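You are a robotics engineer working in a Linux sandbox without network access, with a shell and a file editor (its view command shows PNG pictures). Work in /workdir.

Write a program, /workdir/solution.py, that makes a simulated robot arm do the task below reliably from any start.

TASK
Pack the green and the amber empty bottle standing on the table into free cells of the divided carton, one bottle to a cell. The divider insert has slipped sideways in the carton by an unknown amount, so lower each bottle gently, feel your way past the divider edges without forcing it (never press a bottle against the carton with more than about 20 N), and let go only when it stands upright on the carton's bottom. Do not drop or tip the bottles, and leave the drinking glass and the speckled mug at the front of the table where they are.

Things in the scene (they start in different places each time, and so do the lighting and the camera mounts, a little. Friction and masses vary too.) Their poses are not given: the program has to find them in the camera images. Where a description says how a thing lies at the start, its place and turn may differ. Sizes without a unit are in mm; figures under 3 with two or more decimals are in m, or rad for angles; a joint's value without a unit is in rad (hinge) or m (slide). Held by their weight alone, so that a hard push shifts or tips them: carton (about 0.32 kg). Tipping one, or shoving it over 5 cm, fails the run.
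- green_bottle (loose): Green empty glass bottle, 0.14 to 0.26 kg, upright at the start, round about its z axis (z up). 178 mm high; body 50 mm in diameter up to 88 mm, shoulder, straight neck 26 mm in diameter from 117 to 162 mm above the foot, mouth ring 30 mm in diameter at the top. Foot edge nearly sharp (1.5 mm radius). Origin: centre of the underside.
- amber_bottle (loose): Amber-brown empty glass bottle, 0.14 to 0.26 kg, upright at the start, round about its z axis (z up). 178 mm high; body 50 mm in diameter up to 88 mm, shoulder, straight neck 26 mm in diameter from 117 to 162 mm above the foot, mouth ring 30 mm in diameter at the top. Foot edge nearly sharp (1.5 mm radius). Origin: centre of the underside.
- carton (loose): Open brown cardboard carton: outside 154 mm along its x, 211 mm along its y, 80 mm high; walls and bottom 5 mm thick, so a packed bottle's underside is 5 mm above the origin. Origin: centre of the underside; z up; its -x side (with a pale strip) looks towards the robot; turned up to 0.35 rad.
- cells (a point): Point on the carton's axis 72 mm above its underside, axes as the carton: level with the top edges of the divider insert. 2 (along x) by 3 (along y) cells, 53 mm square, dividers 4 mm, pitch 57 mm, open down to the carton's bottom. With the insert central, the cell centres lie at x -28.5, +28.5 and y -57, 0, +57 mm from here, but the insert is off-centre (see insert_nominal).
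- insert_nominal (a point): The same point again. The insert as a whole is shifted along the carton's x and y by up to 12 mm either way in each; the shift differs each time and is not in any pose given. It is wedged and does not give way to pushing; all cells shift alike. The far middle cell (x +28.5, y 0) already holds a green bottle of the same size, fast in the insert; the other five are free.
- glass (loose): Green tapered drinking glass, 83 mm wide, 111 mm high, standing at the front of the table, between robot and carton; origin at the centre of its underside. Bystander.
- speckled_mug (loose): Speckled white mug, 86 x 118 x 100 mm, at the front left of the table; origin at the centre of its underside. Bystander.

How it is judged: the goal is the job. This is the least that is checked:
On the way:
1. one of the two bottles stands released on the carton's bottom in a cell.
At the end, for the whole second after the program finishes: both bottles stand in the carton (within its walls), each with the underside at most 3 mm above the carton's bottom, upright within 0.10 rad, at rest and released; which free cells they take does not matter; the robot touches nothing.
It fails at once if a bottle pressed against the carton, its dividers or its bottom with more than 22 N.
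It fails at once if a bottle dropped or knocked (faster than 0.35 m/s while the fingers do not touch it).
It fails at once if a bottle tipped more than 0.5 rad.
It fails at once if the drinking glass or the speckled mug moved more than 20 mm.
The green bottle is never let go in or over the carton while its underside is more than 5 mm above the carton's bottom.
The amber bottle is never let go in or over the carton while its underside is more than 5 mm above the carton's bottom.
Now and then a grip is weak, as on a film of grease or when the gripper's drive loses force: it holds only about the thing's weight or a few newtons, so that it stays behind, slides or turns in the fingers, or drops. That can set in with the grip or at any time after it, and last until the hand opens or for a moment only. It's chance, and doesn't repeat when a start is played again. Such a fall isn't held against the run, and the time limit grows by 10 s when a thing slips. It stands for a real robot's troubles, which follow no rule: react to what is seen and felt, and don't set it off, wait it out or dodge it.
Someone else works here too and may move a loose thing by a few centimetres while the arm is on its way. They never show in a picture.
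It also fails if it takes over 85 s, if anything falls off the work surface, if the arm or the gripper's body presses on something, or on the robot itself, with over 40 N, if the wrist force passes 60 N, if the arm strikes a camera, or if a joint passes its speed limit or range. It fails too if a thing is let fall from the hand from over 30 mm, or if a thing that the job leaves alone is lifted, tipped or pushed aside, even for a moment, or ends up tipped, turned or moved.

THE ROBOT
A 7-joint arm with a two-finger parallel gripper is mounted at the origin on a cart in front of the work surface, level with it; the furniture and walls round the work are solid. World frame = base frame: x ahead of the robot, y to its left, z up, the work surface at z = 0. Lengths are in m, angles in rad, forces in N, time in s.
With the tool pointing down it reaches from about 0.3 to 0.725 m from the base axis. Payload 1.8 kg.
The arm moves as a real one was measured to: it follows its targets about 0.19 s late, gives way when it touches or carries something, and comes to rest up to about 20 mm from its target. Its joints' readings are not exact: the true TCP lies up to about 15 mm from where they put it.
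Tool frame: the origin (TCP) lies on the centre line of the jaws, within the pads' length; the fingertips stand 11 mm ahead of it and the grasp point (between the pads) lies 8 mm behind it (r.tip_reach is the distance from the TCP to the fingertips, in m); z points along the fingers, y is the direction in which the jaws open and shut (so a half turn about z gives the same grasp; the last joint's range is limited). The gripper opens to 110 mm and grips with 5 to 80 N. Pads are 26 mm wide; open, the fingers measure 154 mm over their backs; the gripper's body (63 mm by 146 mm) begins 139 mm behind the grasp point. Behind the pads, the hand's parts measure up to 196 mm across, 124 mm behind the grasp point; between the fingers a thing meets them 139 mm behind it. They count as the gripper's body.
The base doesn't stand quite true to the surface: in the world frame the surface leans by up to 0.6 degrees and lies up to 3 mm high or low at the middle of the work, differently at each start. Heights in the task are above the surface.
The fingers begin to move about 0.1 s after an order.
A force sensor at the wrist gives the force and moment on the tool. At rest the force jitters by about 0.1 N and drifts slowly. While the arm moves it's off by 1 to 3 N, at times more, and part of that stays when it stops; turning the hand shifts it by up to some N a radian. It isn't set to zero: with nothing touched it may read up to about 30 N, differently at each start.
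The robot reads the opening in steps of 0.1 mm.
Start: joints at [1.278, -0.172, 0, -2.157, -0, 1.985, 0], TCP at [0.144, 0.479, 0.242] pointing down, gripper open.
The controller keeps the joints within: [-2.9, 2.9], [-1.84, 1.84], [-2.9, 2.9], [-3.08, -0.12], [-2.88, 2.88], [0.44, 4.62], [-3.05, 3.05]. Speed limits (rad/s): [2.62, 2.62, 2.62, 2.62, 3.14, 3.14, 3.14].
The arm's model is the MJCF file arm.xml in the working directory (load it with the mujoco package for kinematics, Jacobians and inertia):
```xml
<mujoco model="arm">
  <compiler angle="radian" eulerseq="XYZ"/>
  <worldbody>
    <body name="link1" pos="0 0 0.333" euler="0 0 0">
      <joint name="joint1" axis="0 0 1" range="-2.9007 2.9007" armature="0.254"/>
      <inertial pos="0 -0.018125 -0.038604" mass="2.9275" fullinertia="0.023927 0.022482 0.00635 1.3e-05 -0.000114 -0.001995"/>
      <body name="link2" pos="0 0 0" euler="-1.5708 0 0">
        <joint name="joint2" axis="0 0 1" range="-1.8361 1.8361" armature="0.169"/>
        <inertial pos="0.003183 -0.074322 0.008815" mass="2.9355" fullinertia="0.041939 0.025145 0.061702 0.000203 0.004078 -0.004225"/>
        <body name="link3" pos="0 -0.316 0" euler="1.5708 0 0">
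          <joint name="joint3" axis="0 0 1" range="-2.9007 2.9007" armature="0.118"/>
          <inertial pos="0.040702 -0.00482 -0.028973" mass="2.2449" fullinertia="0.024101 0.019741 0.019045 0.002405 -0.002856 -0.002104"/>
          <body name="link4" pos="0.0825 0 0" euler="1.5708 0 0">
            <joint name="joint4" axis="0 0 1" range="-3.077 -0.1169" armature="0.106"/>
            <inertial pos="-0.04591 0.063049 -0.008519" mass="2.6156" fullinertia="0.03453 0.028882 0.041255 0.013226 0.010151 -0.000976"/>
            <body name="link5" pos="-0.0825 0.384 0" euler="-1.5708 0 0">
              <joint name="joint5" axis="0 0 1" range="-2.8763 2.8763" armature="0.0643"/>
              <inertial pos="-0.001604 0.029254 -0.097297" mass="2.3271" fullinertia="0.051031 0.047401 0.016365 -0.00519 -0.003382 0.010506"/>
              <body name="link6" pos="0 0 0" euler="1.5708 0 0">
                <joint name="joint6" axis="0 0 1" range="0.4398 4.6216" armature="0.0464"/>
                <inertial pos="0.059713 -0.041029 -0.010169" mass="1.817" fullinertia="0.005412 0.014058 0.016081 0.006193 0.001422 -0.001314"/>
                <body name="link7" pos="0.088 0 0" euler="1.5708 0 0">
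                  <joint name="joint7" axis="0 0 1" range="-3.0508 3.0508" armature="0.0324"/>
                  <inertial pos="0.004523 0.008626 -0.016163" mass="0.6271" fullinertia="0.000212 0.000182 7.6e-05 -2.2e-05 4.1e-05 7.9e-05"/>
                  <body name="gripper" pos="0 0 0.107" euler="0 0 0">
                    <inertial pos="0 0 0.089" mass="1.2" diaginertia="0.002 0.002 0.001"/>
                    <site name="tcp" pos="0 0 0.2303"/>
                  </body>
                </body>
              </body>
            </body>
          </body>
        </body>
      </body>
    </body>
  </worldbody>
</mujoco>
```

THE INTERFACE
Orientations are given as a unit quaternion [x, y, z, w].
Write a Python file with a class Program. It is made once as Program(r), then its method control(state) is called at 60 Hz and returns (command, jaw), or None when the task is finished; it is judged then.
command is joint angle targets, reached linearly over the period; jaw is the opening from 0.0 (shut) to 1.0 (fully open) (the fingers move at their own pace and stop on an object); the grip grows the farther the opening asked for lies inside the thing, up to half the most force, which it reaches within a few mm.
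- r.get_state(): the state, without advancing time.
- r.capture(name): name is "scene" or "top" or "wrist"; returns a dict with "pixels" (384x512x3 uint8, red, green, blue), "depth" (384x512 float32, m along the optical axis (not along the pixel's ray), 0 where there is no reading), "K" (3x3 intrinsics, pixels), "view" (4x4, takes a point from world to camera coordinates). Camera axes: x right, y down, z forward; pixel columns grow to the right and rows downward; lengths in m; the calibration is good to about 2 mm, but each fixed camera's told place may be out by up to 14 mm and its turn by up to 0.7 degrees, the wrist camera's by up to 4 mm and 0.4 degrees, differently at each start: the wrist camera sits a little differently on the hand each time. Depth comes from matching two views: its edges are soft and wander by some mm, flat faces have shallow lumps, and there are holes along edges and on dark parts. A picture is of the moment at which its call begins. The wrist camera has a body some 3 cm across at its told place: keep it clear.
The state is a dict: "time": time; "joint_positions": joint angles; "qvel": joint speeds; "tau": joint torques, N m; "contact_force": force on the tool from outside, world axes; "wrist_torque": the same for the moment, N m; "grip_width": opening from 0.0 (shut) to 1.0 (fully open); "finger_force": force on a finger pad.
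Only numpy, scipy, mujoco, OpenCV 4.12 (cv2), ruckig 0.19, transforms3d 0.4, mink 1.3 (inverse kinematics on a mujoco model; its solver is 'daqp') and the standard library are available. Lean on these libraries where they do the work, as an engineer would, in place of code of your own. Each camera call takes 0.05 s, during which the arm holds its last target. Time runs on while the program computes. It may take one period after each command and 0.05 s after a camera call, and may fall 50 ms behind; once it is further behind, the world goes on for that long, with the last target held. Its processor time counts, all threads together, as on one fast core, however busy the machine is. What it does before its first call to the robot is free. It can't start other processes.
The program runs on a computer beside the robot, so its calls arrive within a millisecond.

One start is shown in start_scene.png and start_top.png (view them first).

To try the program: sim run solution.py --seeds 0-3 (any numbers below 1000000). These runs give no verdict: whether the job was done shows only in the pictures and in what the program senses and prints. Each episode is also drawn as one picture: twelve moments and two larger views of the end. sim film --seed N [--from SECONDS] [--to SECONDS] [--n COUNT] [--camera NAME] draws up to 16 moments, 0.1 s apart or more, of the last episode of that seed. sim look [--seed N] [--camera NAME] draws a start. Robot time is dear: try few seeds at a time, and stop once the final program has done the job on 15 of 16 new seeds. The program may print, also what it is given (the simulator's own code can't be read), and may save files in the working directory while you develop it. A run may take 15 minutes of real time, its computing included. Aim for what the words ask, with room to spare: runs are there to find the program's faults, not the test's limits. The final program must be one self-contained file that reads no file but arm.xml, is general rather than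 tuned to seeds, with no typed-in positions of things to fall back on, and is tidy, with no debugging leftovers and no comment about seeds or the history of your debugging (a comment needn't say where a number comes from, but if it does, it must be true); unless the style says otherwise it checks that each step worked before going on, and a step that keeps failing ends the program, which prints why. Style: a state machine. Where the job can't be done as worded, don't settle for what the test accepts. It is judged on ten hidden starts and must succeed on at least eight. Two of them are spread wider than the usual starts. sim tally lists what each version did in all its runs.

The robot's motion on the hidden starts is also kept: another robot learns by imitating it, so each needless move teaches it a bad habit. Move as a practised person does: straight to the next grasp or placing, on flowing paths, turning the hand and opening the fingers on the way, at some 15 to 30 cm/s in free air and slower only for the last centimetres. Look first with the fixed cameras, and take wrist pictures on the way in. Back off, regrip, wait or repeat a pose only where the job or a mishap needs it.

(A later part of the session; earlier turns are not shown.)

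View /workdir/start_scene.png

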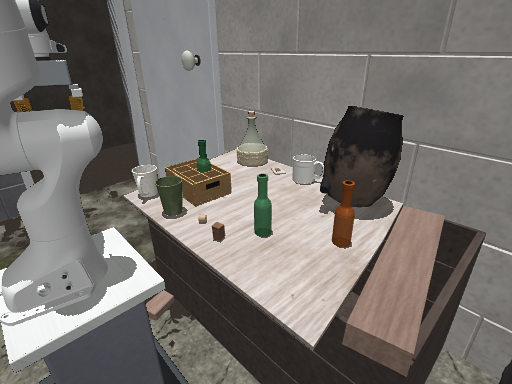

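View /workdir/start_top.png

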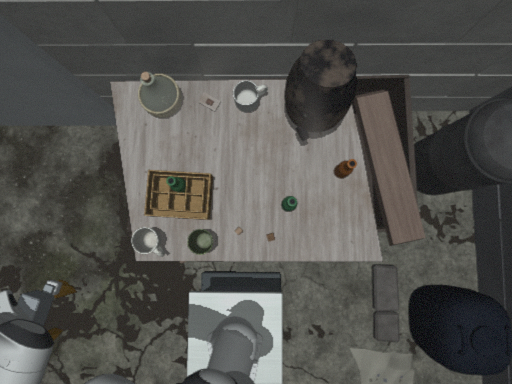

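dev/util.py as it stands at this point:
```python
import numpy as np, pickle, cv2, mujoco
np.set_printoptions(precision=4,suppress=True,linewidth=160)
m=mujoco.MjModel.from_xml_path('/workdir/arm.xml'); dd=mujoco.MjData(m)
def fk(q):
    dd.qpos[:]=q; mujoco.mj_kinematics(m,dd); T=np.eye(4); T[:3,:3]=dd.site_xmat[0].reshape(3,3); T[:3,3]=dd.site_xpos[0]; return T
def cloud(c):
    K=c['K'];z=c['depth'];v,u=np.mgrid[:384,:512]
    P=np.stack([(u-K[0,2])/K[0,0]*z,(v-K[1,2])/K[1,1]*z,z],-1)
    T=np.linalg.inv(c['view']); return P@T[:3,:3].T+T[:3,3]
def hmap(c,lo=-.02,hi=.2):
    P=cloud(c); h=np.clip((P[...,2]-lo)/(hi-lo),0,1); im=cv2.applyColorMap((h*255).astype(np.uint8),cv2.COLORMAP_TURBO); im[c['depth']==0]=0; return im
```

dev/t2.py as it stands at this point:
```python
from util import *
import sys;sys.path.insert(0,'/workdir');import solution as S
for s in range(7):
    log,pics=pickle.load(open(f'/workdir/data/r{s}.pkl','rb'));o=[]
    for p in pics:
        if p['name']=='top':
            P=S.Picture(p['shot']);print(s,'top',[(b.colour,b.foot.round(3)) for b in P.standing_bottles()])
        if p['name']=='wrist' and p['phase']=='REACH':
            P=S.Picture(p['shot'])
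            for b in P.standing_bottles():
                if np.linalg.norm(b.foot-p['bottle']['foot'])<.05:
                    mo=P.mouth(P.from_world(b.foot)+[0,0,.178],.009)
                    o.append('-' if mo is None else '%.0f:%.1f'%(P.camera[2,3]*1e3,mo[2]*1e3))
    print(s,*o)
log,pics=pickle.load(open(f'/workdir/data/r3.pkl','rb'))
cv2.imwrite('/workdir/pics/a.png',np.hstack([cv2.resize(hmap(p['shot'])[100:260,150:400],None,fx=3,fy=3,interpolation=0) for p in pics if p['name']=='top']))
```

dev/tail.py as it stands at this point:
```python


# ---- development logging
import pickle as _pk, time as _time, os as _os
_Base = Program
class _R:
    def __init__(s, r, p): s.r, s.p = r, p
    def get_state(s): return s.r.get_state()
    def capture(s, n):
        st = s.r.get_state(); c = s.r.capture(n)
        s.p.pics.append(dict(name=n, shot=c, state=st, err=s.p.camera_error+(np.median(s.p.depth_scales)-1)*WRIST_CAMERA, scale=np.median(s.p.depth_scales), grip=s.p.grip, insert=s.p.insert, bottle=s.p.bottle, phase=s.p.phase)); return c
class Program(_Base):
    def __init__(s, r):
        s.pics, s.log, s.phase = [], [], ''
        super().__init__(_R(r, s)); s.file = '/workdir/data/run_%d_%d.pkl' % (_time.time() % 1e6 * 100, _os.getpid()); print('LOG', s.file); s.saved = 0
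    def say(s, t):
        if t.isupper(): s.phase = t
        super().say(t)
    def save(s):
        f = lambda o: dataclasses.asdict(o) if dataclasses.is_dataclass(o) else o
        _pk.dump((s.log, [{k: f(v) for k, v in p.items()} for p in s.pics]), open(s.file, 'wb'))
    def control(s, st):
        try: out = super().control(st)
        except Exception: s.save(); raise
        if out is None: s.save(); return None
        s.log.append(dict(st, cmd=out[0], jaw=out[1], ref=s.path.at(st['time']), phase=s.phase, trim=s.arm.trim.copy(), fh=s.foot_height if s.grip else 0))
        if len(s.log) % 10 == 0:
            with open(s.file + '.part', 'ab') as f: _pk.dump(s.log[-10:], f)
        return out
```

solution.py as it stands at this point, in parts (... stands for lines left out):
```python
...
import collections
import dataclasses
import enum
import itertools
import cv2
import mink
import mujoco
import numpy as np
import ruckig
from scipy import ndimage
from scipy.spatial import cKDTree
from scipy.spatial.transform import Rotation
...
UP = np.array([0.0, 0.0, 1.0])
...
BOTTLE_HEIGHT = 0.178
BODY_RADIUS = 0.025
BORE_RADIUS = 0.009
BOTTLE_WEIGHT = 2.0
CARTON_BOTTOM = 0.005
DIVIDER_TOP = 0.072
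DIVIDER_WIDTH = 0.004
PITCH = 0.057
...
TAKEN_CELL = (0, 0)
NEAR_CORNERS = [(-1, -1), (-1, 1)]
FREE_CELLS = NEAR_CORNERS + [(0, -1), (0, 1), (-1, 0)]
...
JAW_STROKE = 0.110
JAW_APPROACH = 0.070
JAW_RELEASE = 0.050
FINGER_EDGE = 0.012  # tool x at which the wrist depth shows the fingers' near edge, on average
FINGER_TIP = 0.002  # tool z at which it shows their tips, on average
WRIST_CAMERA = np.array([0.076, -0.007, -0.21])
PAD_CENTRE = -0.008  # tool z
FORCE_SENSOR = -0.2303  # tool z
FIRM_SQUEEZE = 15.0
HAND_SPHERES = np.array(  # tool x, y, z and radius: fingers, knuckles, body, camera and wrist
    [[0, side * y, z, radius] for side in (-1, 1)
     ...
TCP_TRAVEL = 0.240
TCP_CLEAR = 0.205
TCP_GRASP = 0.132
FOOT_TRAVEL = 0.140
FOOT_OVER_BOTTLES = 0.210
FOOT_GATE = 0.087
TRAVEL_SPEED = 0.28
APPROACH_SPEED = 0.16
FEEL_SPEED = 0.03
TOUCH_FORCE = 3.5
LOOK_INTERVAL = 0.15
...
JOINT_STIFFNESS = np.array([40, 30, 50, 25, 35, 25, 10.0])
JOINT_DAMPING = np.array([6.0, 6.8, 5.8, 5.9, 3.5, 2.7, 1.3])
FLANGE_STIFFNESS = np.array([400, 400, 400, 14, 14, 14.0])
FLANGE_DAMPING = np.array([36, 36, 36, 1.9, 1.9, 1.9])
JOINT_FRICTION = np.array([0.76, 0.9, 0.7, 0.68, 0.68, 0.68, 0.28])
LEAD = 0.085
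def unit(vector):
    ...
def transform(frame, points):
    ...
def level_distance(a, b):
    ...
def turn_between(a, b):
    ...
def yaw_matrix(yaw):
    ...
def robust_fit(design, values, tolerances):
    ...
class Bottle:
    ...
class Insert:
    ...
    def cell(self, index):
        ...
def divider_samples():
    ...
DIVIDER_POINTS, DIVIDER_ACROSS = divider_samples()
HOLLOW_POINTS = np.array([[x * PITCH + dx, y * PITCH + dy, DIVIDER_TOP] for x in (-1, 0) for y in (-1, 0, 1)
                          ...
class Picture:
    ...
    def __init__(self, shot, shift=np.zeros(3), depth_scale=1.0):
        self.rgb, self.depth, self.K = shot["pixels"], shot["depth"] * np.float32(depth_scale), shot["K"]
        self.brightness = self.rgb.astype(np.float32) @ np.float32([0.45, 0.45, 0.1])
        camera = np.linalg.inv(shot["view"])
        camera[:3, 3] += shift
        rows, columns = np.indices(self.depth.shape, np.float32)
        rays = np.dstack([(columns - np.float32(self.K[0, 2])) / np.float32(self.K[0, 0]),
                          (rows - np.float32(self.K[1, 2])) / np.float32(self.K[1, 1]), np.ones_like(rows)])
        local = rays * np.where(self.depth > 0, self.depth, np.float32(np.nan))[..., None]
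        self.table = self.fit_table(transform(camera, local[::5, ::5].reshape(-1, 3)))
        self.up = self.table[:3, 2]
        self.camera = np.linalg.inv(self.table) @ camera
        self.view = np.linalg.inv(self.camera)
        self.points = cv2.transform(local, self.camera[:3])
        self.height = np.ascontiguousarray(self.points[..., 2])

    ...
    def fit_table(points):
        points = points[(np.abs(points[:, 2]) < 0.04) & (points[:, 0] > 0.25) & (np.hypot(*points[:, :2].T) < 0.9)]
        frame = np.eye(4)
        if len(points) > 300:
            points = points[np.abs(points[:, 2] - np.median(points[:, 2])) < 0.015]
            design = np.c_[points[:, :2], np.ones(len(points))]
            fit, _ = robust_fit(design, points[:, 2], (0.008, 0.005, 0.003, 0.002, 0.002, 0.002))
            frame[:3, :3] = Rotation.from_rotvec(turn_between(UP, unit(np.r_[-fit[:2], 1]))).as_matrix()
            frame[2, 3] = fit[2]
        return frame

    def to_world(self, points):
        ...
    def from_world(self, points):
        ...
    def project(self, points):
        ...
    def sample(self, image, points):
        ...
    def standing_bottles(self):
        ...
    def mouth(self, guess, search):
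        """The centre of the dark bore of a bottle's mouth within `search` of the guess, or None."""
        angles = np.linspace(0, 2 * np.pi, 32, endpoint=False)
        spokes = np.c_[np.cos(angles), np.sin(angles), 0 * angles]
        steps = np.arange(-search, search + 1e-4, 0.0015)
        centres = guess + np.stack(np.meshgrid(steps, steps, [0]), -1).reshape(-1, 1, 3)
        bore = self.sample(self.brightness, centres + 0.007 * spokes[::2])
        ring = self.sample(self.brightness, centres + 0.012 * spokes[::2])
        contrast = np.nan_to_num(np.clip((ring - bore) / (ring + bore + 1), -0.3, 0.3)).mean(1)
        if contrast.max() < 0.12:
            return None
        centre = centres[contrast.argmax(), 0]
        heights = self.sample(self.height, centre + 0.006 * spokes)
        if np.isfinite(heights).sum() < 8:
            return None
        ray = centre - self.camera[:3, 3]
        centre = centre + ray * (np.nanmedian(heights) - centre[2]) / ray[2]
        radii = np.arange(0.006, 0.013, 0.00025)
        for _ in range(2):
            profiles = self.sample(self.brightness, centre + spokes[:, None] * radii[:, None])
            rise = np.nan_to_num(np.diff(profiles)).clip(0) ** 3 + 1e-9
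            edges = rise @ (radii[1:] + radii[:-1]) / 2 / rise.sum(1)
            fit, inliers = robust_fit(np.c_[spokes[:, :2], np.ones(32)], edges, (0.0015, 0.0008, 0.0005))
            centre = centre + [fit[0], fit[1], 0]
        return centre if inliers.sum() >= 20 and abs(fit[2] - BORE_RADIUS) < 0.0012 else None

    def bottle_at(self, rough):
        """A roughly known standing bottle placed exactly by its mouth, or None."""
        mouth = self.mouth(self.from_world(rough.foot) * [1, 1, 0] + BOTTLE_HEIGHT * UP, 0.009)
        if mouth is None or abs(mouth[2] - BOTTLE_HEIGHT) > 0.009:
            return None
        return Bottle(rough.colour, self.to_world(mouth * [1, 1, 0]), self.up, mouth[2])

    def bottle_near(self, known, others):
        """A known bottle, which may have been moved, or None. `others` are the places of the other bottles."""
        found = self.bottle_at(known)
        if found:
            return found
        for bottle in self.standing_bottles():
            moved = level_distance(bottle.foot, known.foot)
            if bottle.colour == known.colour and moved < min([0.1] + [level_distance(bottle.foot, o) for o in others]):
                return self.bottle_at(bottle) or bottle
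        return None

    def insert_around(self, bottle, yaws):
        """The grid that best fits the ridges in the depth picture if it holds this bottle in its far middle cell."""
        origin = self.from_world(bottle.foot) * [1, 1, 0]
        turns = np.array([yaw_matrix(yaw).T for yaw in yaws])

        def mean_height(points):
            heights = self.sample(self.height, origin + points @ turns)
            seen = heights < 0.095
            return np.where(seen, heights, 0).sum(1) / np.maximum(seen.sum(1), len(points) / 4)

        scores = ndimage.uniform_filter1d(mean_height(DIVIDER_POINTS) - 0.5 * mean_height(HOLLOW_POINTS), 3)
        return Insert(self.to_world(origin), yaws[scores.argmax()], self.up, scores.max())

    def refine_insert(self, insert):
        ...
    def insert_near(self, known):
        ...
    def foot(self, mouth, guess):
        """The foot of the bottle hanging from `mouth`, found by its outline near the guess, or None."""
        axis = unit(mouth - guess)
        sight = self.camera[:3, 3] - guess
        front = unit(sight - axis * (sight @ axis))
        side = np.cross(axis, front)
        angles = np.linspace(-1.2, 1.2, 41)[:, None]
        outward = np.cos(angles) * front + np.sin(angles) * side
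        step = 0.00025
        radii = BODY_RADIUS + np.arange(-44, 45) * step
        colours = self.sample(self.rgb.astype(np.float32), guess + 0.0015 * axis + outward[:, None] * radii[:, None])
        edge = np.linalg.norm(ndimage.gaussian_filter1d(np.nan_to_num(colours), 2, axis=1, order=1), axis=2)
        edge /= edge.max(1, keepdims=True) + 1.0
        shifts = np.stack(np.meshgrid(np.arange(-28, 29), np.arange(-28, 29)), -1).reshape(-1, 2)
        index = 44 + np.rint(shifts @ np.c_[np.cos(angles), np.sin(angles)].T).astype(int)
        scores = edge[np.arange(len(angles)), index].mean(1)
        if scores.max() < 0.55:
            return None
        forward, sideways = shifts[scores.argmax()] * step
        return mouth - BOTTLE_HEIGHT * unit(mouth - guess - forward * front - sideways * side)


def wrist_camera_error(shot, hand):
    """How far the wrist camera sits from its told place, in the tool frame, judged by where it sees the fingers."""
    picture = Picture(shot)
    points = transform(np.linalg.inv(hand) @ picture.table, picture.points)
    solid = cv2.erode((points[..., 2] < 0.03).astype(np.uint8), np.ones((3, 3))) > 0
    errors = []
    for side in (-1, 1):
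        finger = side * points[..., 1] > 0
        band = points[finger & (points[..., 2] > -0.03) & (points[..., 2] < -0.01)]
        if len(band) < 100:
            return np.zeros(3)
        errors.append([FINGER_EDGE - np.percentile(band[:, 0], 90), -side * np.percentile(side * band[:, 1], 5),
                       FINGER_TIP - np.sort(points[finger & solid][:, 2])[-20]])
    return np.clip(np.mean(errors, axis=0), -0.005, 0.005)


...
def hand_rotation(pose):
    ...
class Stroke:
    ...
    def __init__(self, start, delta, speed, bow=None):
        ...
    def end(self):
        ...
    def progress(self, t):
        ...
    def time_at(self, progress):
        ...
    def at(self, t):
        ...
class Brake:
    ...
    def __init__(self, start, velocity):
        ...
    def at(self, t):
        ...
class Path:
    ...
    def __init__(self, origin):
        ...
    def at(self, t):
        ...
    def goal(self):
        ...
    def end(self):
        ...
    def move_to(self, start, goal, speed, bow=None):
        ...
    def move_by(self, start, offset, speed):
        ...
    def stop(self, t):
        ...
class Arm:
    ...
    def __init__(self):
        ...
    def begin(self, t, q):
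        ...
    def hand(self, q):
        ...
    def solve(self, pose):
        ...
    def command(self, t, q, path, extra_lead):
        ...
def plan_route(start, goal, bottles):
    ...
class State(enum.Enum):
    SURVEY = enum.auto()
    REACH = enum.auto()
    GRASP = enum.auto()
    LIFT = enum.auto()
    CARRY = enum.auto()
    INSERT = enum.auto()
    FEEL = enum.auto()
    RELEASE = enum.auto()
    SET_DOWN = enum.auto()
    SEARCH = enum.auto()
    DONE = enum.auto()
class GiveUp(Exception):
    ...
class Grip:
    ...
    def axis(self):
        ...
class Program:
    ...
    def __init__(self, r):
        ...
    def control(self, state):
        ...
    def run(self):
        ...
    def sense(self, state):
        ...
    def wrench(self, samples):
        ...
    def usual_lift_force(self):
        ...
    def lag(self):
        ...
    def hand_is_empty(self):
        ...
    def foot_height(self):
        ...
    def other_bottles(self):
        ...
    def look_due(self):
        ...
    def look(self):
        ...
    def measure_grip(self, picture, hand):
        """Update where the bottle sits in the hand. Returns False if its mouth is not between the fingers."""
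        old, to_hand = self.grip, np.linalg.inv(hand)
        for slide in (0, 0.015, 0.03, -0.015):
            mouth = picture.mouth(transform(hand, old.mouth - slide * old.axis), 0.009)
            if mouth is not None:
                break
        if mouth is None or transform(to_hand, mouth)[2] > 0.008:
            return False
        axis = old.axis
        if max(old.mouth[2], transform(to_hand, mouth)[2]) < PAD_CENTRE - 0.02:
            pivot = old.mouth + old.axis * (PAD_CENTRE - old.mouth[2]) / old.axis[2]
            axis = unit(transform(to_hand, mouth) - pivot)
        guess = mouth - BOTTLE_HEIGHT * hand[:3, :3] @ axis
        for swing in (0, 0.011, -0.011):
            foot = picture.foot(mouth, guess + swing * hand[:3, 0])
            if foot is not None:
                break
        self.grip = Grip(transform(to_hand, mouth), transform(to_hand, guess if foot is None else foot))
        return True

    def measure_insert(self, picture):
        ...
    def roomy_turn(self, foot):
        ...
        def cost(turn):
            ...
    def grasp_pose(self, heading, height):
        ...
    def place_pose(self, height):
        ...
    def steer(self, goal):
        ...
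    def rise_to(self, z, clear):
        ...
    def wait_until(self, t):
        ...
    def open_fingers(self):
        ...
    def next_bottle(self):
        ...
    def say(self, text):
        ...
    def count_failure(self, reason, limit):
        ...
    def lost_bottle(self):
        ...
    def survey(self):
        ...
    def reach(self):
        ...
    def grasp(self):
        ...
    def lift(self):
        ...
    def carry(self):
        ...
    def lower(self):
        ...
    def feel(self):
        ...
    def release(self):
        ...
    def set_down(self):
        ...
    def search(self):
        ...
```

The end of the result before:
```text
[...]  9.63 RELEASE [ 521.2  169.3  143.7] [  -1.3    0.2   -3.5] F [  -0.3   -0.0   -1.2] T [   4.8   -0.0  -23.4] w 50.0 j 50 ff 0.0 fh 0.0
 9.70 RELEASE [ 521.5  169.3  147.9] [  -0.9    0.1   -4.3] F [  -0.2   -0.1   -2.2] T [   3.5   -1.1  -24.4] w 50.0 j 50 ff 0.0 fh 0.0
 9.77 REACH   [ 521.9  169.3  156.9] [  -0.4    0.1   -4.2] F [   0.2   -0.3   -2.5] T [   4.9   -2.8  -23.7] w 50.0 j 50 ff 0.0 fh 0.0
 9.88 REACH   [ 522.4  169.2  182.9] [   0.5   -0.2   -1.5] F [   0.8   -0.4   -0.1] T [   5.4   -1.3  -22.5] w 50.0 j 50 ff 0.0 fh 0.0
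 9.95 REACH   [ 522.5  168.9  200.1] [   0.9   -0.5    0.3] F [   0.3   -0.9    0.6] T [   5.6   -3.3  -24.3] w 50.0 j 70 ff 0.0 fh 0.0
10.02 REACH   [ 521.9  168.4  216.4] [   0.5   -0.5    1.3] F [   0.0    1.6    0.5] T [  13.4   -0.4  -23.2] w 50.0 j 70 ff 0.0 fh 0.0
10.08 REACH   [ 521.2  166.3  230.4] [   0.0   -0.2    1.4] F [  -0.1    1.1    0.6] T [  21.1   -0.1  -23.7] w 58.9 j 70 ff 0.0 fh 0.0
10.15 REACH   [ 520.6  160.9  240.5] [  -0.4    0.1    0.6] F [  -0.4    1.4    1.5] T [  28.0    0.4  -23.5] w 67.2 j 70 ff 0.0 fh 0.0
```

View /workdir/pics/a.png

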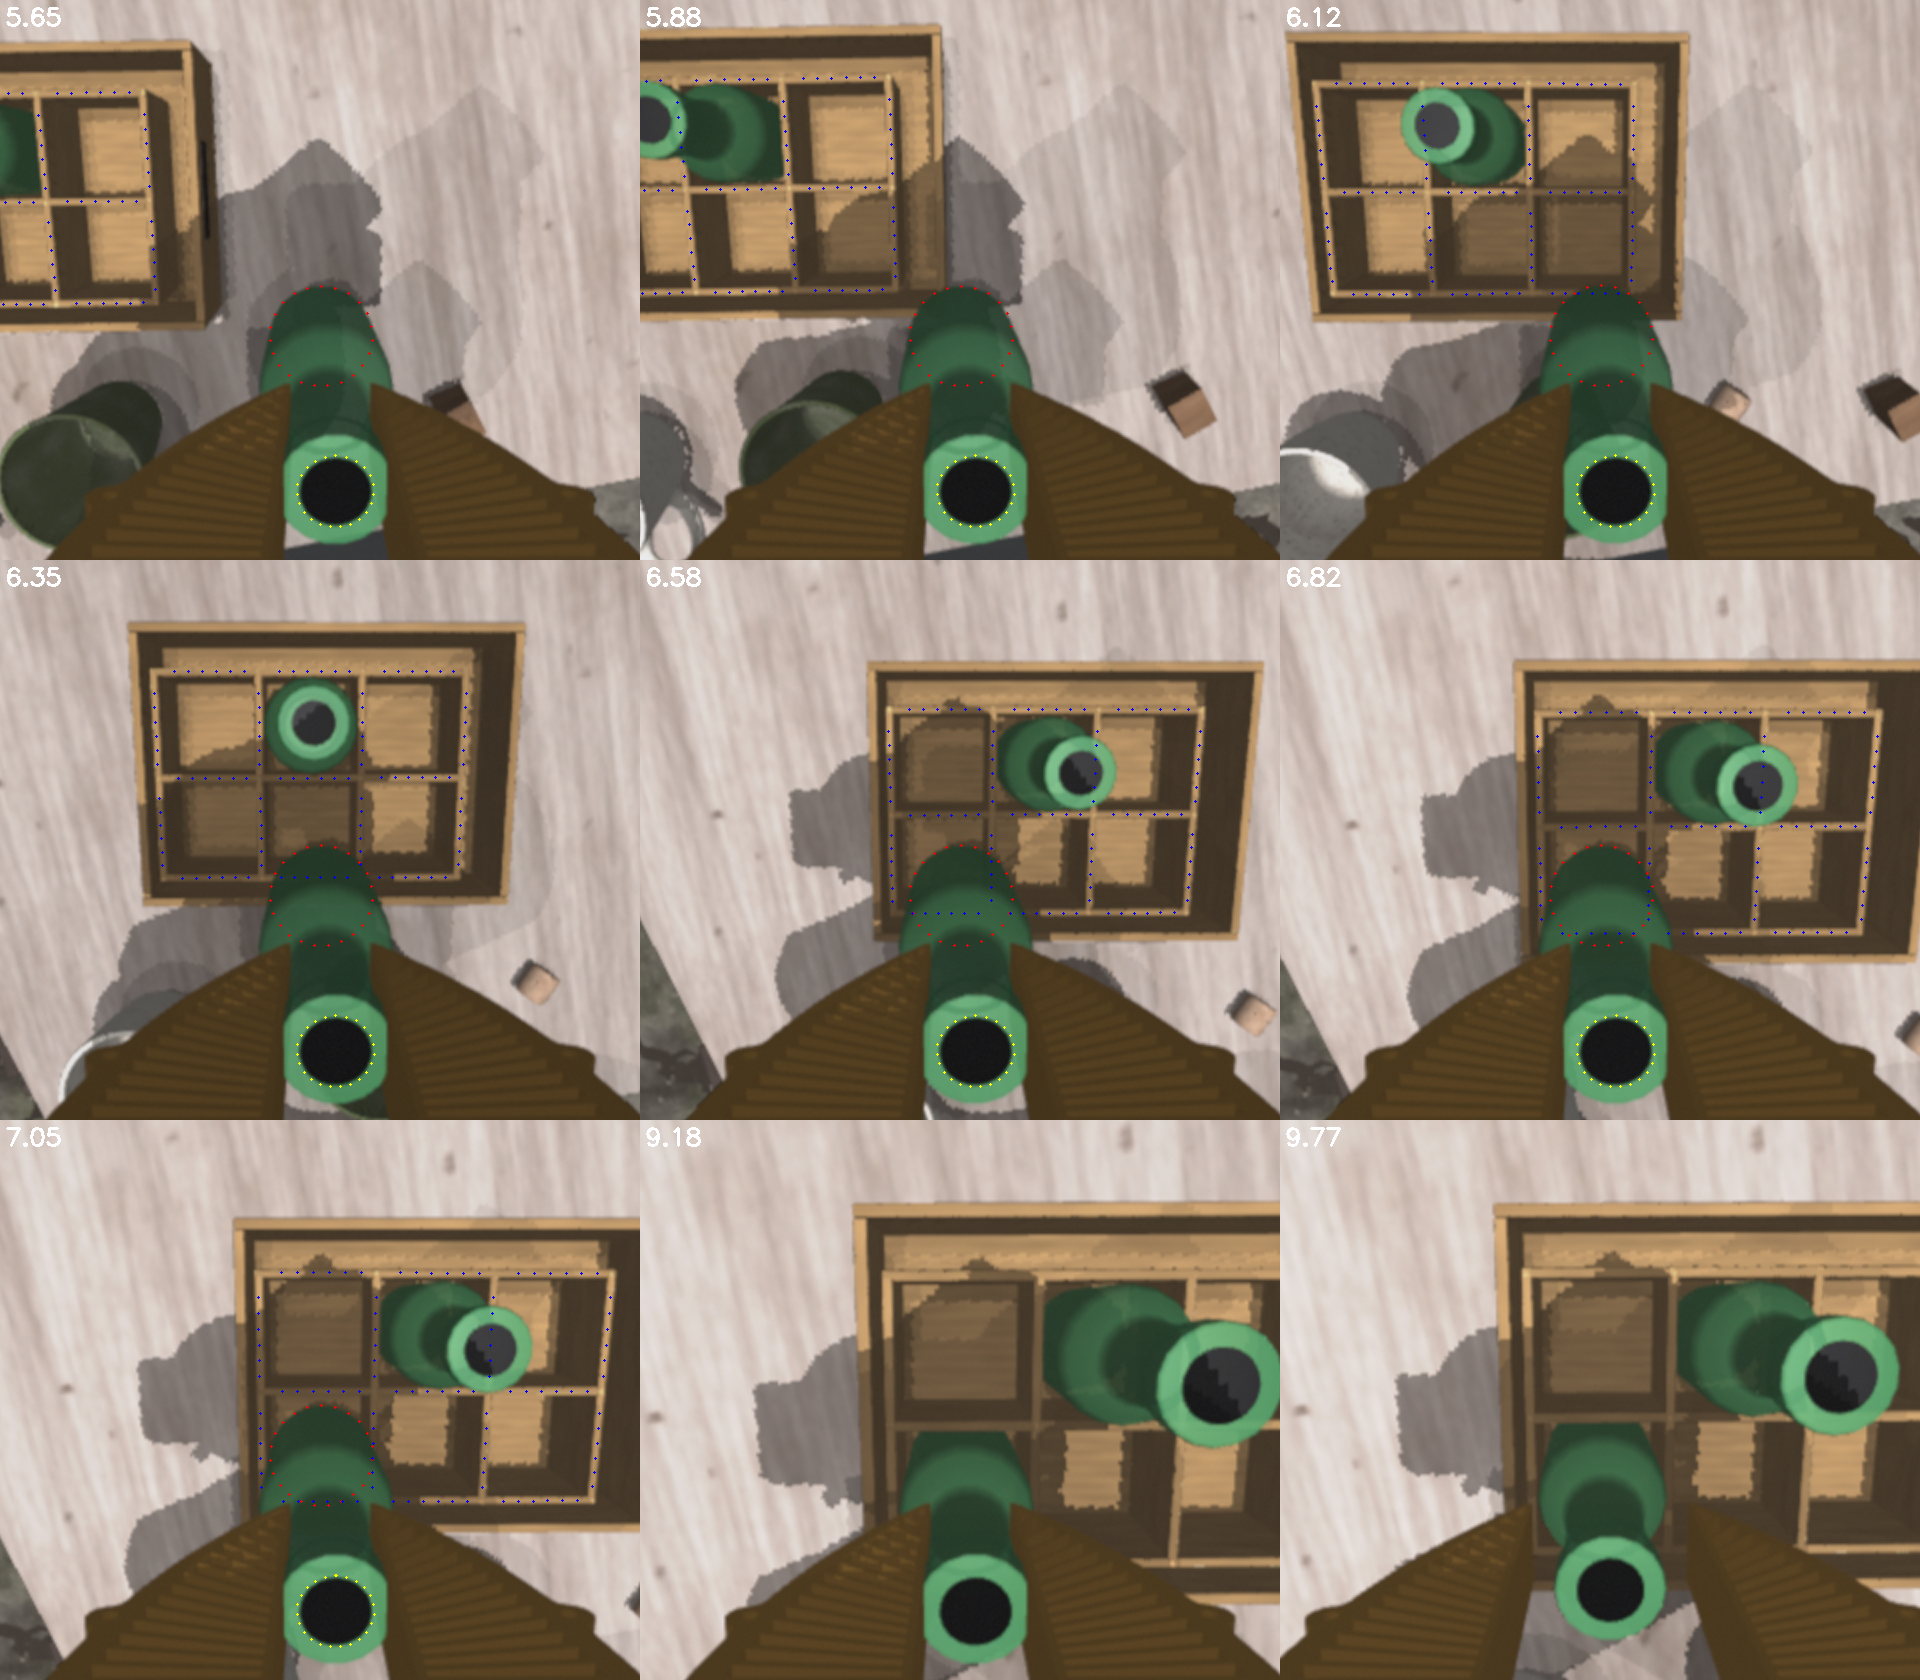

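```bash
cd /workdir; cat > dev/ed.py <<'E'
s=open('/workdir/solution.py').read()
def rep(a,b):
    global s
    assert s.count(a)==1,(s.count(a),a)
    s=s.replace(a,b)
def between(a,b,new):
    global s
    i=s.index(a);j=s.index(b,i) if b else len(s)
    s=s[:i]+new+s[j:]
def save(): open('/workdir/solution.py','w').write(s)
E
cat > dev/edit2.py <<'E'
from ed import *
rep('local[::5, ::5].reshape(-1, 3)))','local[::5, ::5]))')
rep('''        points = points[(np.abs(points[:, 2]) < 0.04) & (points[:, 0] > 0.25)''','''        """The table's frame, from the parts of the table that are well away from the things on it."""
        points = points[~ndimage.maximum_filter(points[..., 2] > 0.04, 9)]
        points = points[(points[:, 2] > -0.04) & (points[:, 0] > 0.25)''')
between('        steps = np.arange(-search','        radii = np.arange(0.006','''        steps = np.arange(-search, search + 1e-4, 0.0015)
        centres = guess + np.stack(np.meshgrid(steps, steps, [0]), -1).reshape(-1, 1, 3)
        centres = centres[np.abs(self.sample(self.height, centres)[:, 0] - guess[2]) < 0.02]
        if not len(centres):
            return None
        bore = self.sample(self.brightness, centres + 0.007 * spokes[::2])
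        ring = self.sample(self.brightness, centres + 0.0115 * spokes[::2])
        contrast = np.nan_to_num(np.clip((ring - bore) / (ring + bore + 1), -0.3, 0.3)).mean(1)
        centre = centres[contrast.argmax(), 0]
        heights = self.sample(self.height, centre + 0.005 * spokes)
        if contrast.max() < 0.12 or np.isfinite(heights).sum() < 8:
            return None
        ray = centre - self.camera[:3, 3]
        centre = centre + ray * (np.nanmedian(heights) - centre[2]) / ray[2]
''')
rep('''    def bottle_at(self, rough):''','''    def bottle_at(self, rough, search=0.009):''')
rep('BOTTLE_HEIGHT * UP, 0.009)\n        if mouth is None or abs','BOTTLE_HEIGHT * UP, search)\n        if mouth is None or abs')
between('        found = self.bottle_at(known)','    def insert_around','''        def is_it(bottle):
            rivals = [level_distance(bottle.foot, other) for other in others]
            return bottle.colour == known.colour and level_distance(bottle.foot, known.foot) < min(0.1, *rivals)

        found = self.bottle_at(known) or self.bottle_at(known, 0.045)
        if found and is_it(found):
            return found
        found = next(filter(is_it, self.standing_bottles()), None)
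        return found and (self.bottle_at(found) or found)

''')
rep('''        """The foot of the bottle hanging from `mouth`, found by its outline near the guess, or None."""''','''        """The foot of the bottle hanging from `mouth`, found by its outline near the guess, and the fit's quality."""''')
between('        if scores.max() < 0.55','def wrist_camera','''        forward, sideways = shifts[scores.argmax()] * step
        axis = unit(mouth - guess - forward * front - sideways * side)
        foot = mouth - BOTTLE_HEIGHT * axis
        shoulder = foot + 0.085 * axis + BODY_RADIUS * outward[12:29]
        on_shoulder = np.abs(self.sample(self.height, shoulder) - shoulder[:, 2]) < 0.025
        hidden = self.sample(self.height, foot + (BODY_RADIUS + 0.003) * outward[12:29]) > foot[2] + 0.035
        return foot, scores.max() * (on_shoulder.mean() > 0.5 and hidden.mean() < 0.5)


''')
between('        axis = old.axis\n','        return True','''        foot = mouth - BOTTLE_HEIGHT * hand[:3, :3] @ old.axis
        fitted, quality = picture.foot(mouth, foot)
        if quality < 0.75:
            swung = [picture.foot(mouth, foot + swing * hand[:3, 0]) for swing in (-0.02, -0.01, 0.01, 0.02)]
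            other, best = max(swung, key=lambda fit: fit[1])
            if best > max(0.7, quality + 0.1):
                fitted, quality = other, best
        self.grip = Grip(transform(to_hand, mouth), transform(to_hand, fitted if quality > 0.6 else foot))
''')
save()
E
cd dev; python3 edit2.py; cat > t3.py <<'E'
from util import *
import sys,time;sys.path.insert(0,'/workdir');import solution as S
np.set_printoptions(precision=1)
for s in sys.argv[1:]:
    log,pics=pickle.load(open(f'/workdir/data/r{s}.pkl','rb'));print('seed',s);o=[];last=None
    for p in pics[1:]:
        if p['name']!='wrist':continue
        H=fk(p['state']['joint_positions']);P=S.Picture(unpack(p['shot']),H[:3,:3]@p['err'],p.get('scale',1));h=np.linalg.inv(P.table)@H;t=p['state']['time']
        if p['phase']!=last:o.append('\n  %s %.1f'%(p['phase'],t));last=p['phase']
        if p['phase'] in('REACH','GRASP'):
            b=S.Bottle(**p['bottle']);t0=time.process_time();f=P.bottle_near(b,[p['insert']['origin']]);o.append('-' if f is None else '%.0f%s'%(S.level_distance(f.foot,b.foot)*1e3,'' if f.seen_height else '?'))
        elif p['grip'] and p['phase']!='RELEASE':
            g=p['grip'];mo=P.mouth(S.transform(h,g['mouth']),.009)
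            if mo is None:o.append('nomouth');continue
            f,q=P.foot(mo,S.transform(h,g['foot']));qs=[P.foot(mo,S.transform(h,g['foot']+[x,0,0]))[1] for x in(-.03,-.02,.02,.03)]
            I=S.Insert(**p['insert']);sc=[P.insert_around(b,I.yaw+np.arange(-.4,.41,.02)).score*1e3 for b in P.standing_bottles() if b.colour=='green']
            o.append('%.2f(%.1f)%s'%(q,max(qs),[int(x) for x in sc]))
        if p['phase'] in('RELEASE','FEEL'):
            I=P.insert_near(S.Insert(**p['insert']))
            if I:
              for c in S.NEAR_CORNERS:
                e=P.from_world(I.cell(c))+[0,0,.183];mo=P.mouth(e,.012)
                if mo is not None:o.append('%s up%s'%((mo-e)@S.yaw_matrix(I.yaw)*1e3,P.up[:2]*1e3))
    print(*o)
E
cat >> util.py <<'E'
def unpack(c):
    if 'pixels' in c: return c
    return dict(c,pixels=cv2.imdecode(c['p'],1),depth=cv2.imdecode(c['d'],-1).astype(np.float32)/2e4)
E
sed -i "s/shot=c, state/shot=c, state/; s/^        _pk.dump((s.log, \[/        for p in s.pics: c = p['shot']; p['shot'] = dict(K=c['K'], view=c['view'], p=cv2.imencode('.png', c['pixels'])[1], d=cv2.imencode('.png', np.clip(c['depth'] * 2e4, 0, 65535).round().astype(np.uint16))[1])\n&/" tail.py; sed -i "s/S.Picture(p\['shot'\]/S.Picture(unpack(p['shot'])/" ov.py
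python3 t3.py 0 1 2 3 4 5 6 7 8 10
```

```text
seed 0

  REACH 2.4 - 19 2 2 0 1 
  CARRY 4.2 0.84(0.0)[2] 0.84(0.0)[1] 0.85(0.0)[1] 0.88(0.0)[0] 0.90(0.0)[1] 0.90(0.0)[3] 0.90(0.0)[56] 0.83(0.0)[59] 0.76(0.0)[58] 0.75(0.0)[60] 0.76(0.0)[59] 0.70(0.0)[60] 
  RELEASE 9.4 [ 1.3 -1.2 -0. ] up[-15.7   2.2] 
  REACH 10.7 5? 18 3 2 1 1 
  CARRY 12.6 0.84(0.0)[] 0.85(0.0)[] 0.85(0.0)[] 0.88(0.0)[] 0.90(0.0)[] 0.89(0.0)[] 0.91(0.0)[54] 0.76(0.0)[57] 0.87(0.0)[58] 0.77(0.0)[59] 0.78(0.0)[59] 0.74(0.0)[59] 
  RELEASE 17.7 [ 1.8 -1.1  0.4] up[-13.    3.2] [ 1.4 -0.9  0.2] up[-13.    3.2]
seed 1

  REACH 2.2 - 30 3 3 0 2 
  CARRY 4.1 0.91(0.0)[] 0.90(0.0)[] 0.81(0.0)[] 0.89(0.0)[55] 0.91(0.0)[58] 0.84(0.0)[11, 58] 0.60(0.0)[57] 0.78(0.0)[59] 0.84(0.0)[58] 0.71(0.0)[59] 0.63(0.0)[59] 
  RELEASE 9.0 [ 1.8 -1.6  0.6] up[-5.6 11.1] 
  REACH 10.1 37 6? - 8 1 1 0 2 
  CARRY 12.6 0.90(0.0)[] 0.90(0.0)[] 0.83(0.0)[] 0.88(0.0)[] 0.89(0.0)[] 0.88(0.0)[] 0.91(0.0)[57] 0.87(0.0)[57] 0.78(0.0)[58] 0.73(0.0)[58] 
  RELEASE 17.3 [ 0.7 -1.4  0.4] up[-2.3 14.4] [ 1.2 -1.5  0.3] up[-2.3 14.4]
seed 2

  REACH 2.7 12? 25 2 0? 2 1 
  CARRY 4.6 0.89(0.0)[] 0.88(0.0)[] 0.90(0.0)[] 0.94(0.0)[54] 0.92(0.0)[] 0.82(0.0)[] 0.74(0.0)[60] 0.75(0.0)[59] 0.75(0.0)[58] 0.59(0.0)[59] 0.55(0.0)[60] 
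  RELEASE 9.5 [ 1.2 -0.9  1.2] up[-15.  14.] 
  REACH 11.4 15? 31 2 3 14 20 1 1 2 1 1 2 
  CARRY 14.7 0.86(0.0)[] 0.86(0.0)[] 0.88(0.0)[] 0.93(0.0)[] 0.93(0.0)[] 0.93(0.0)[] 0.93(0.0)[] 0.93(0.0)[] 0.93(0.0)[] 0.92(0.0)[56] 0.76(0.0)[] 0.83(0.0)[59] 0.61(0.0)[59] 
  RELEASE 19.9
seed 3

  REACH 2.7 12 25 2 2 1 1 
  CARRY 4.5 0.85(0.0)[] 0.85(0.0)[] 0.86(0.0)[] 0.85(0.0)[] 0.87(0.0)[] 0.88(0.0)[63] 0.82(0.0)[62] 0.79(0.0)[60] 0.78(0.0)[61] 0.81(0.0)[60] 
  RELEASE 9.1 [ 1.2 -0.8  2. ] up[-19.4  12.4] 
  REACH 10.4 11 2 14? 4 1 1 
  CARRY 12.3 0.88(0.0)[] 0.87(0.0)[] 0.87(0.0)[] 0.87(0.0)[] 0.88(0.0)[] 0.85(0.0)[] 0.84(0.0)[51] 0.86(0.0)[27, 59] 0.82(0.0)[28] 0.80(0.0)[63] 0.81(0.0)[29, 60] 0.80(0.0)[28, 61] 
  RELEASE 17.3 [ 0.8 -1.8  2.1] up[-15.7  15. ] [ 1.  -1.2  2. ] up[-15.7  15. ]
seed 4

  REACH 2.4 18? 27 3 3 1 1 
  CARRY 4.2 0.90(0.0)[] 0.90(0.0)[] 0.83(0.0)[] 0.81(0.0)[] 0.86(0.0)[55] 0.87(0.0)[59] 0.78(0.0)[58] 0.63(0.0)[59] 0.77(0.0)[60] 0.59(0.0)[59] 
  RELEASE 8.9 [ 1.1 -0.7  1.1] up[-10.   13.9] 
  REACH 11.0 - 31 3 3 1 1 
  CARRY 12.8 0.91(0.0)[] 0.90(0.0)[] 0.82(0.0)[] 0.81(0.0)[] 0.89(0.0)[] 0.86(0.0)[] 0.84(0.0)[] 0.81(0.0)[] 0.85(0.0)[] 0.84(0.0)[49] 0.81(0.0)[55] 0.79(0.0)[59] 0.77(0.0)[60] 
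  RELEASE 18.2 [ 1.6 -1.6  1.1] up[-7.  14.3] [ 1.3 -0.7  1.1] up[-7.  14.3]
seed 5

  REACH 2.6 - 19 2 2 1 1 
  CARRY 4.5 0.87(0.0)[] 0.88(0.0)[] 0.89(0.0)[] 0.91(0.0)[] 0.92(0.0)[5] 0.93(0.0)[-9] 0.93(0.0)[59] 0.93(0.0)[59] 0.65(0.0)[60] 0.79(0.0)[61] 0.84(0.0)[60] 0.71(0.0)[60] 0.72(0.0)[59] 
  RELEASE 9.7 
  REACH 11.2 11? 18 2 3 1 1 
  CARRY 13.0 0.86(0.0)[] 0.88(0.0)[] nomouth
seed 6

  REACH 2.1 12? 9 3 2 1 1 
  CARRY 4.0 0.93(0.0)[] 0.92(0.0)[] 0.93(0.0)[] 0.93(0.0)[] 0.92(0.0)[] 0.73(0.0)[30] 0.93(0.0)[58] 0.54(0.0)[58] 0.69(0.0)[61] 0.91(0.0)[60] 0.76(0.0)[60] 
  RELEASE 8.8 [ 1.7 -1.6  0.3] up[-8. 11.] 
  REACH 10.2 12? 14 2 2 1 1 
  CARRY 12.1 0.93(0.0)[] 0.93(0.0)[] 0.93(0.0)[] 0.93(0.0)[] 0.92(0.0)[] 0.93(0.0)[] 0.94(0.0)[49] 0.93(0.0)[22, 57] 0.88(0.0)[22, 61] 0.77(0.0)[22, 60] 0.81(0.0)[25, 61] 
  RELEASE 16.9 [ 1.6 -0.6  0.5] up[-4.6 12.4] [ 2.  -1.6  0.5] up[-4.6 12.4]
seed 7

  REACH 2.5 - 18 3 3 1 1 
  LIFT 4.7 0.88(0.0)[] 0.85(0.0)[] 
  CARRY 5.2 0.84(0.0)[] 0.86(0.0)[] 0.85(0.0)[57] 0.81(0.0)[58] 0.70(0.0)[58] 0.69(0.0)[58] 0.77(0.0)[58] 0.74(0.0)[59] 0.72(0.0)[59] 
  FEEL 9.2 0.00(0.0)[60] [ 1.9 -0.9  0.1] up[-14.8   5.5] 
  RELEASE 9.8 [ 1.5 -0.7  0.1] up[-15.5   5.5] 
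  REACH 11.3 - 20 3 3 1 1 
  LIFT 13.6 0.90(0.0)[] 0.87(0.0)[] 
  CARRY 14.0 0.85(0.0)[] 0.86(0.0)[] 0.86(0.0)[] 0.85(0.0)[] 0.86(0.0)[40] 0.87(0.0)[23, 56] 0.78(0.0)[24, 56] 0.79(0.0)[25, 57] 0.73(0.0)[25, 57] 
  FEEL 18.1 0.00(0.0)[28, 58] [ 2.1 -1.4  0. ] up[-11.2   7.1] [ 1.6 -0.4  0.1] up[-11.2   7.1] 
  RELEASE 18.7 [ 1.6 -0.9  0. ] up[-11.6   7.2] [ 1.4 -0.5  0.1] up[-11.6   7.2]
seed 8

  REACH 2.6 8? 16 2 2 1 17 
  LIFT 4.8 0.24(0.5)[] 0.00(0.0)[] 
  CARRY 5.3 0.00(0.0)[] 0.00(0.0)[58] 0.00(0.0)[] 0.00(0.0)[57] 0.00(0.0)[60] 0.00(0.0)[59] 0.00(0.0)[61] 0.00(0.0)[62] 
  FEEL 7.8 0.00(0.0)[60] 
  CARRY 8.8 0.00(0.0)[60] 
  FEEL 10.6 0.00(0.0)[57] 0.00(0.0)[58] 0.00(0.0)[] 0.00(0.0)[58] 0.00(0.0)[60] 0.00(0.0)[61] 0.00(0.0)[59]
seed 10

  REACH 2.1 - 19 3 3 1 1 
  LIFT 4.4 0.89(0.0)[] 0.89(0.0)[] 
  CARRY 4.8 0.91(0.0)[] 0.91(0.0)[] 0.91(0.0)[59] 0.84(0.0)[58] 0.84(0.0)[56] 0.78(0.0)[60] 
  FEEL 8.1 0.00(0.0)[] 
  RELEASE 8.7 
  REACH 10.1 - 29 2 3 1 1 
  LIFT 12.3 0.89(0.0)[] 0.90(0.0)[] 
  CARRY 12.8 0.92(0.0)[] 0.91(0.0)[] 0.91(0.0)[] 0.92(0.0)[] 0.91(0.0)[56] 0.88(0.0)[22, 56] 0.84(0.0)[24, 58] 0.76(0.0)[22, 59] 
  FEEL 16.6 0.00(0.0)[27, 56] [ 1.8 -1.2 -0. ] up[-2.7 12.7] [ 1.7 -1.1  0. ] up[-2.7 12.7] 
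  RELEASE 17.1 [ 1.9 -1.3  0.2] up[-3.6 13.4] [ 1.5 -1.3  0. ] up[-3.6 13.4]
```

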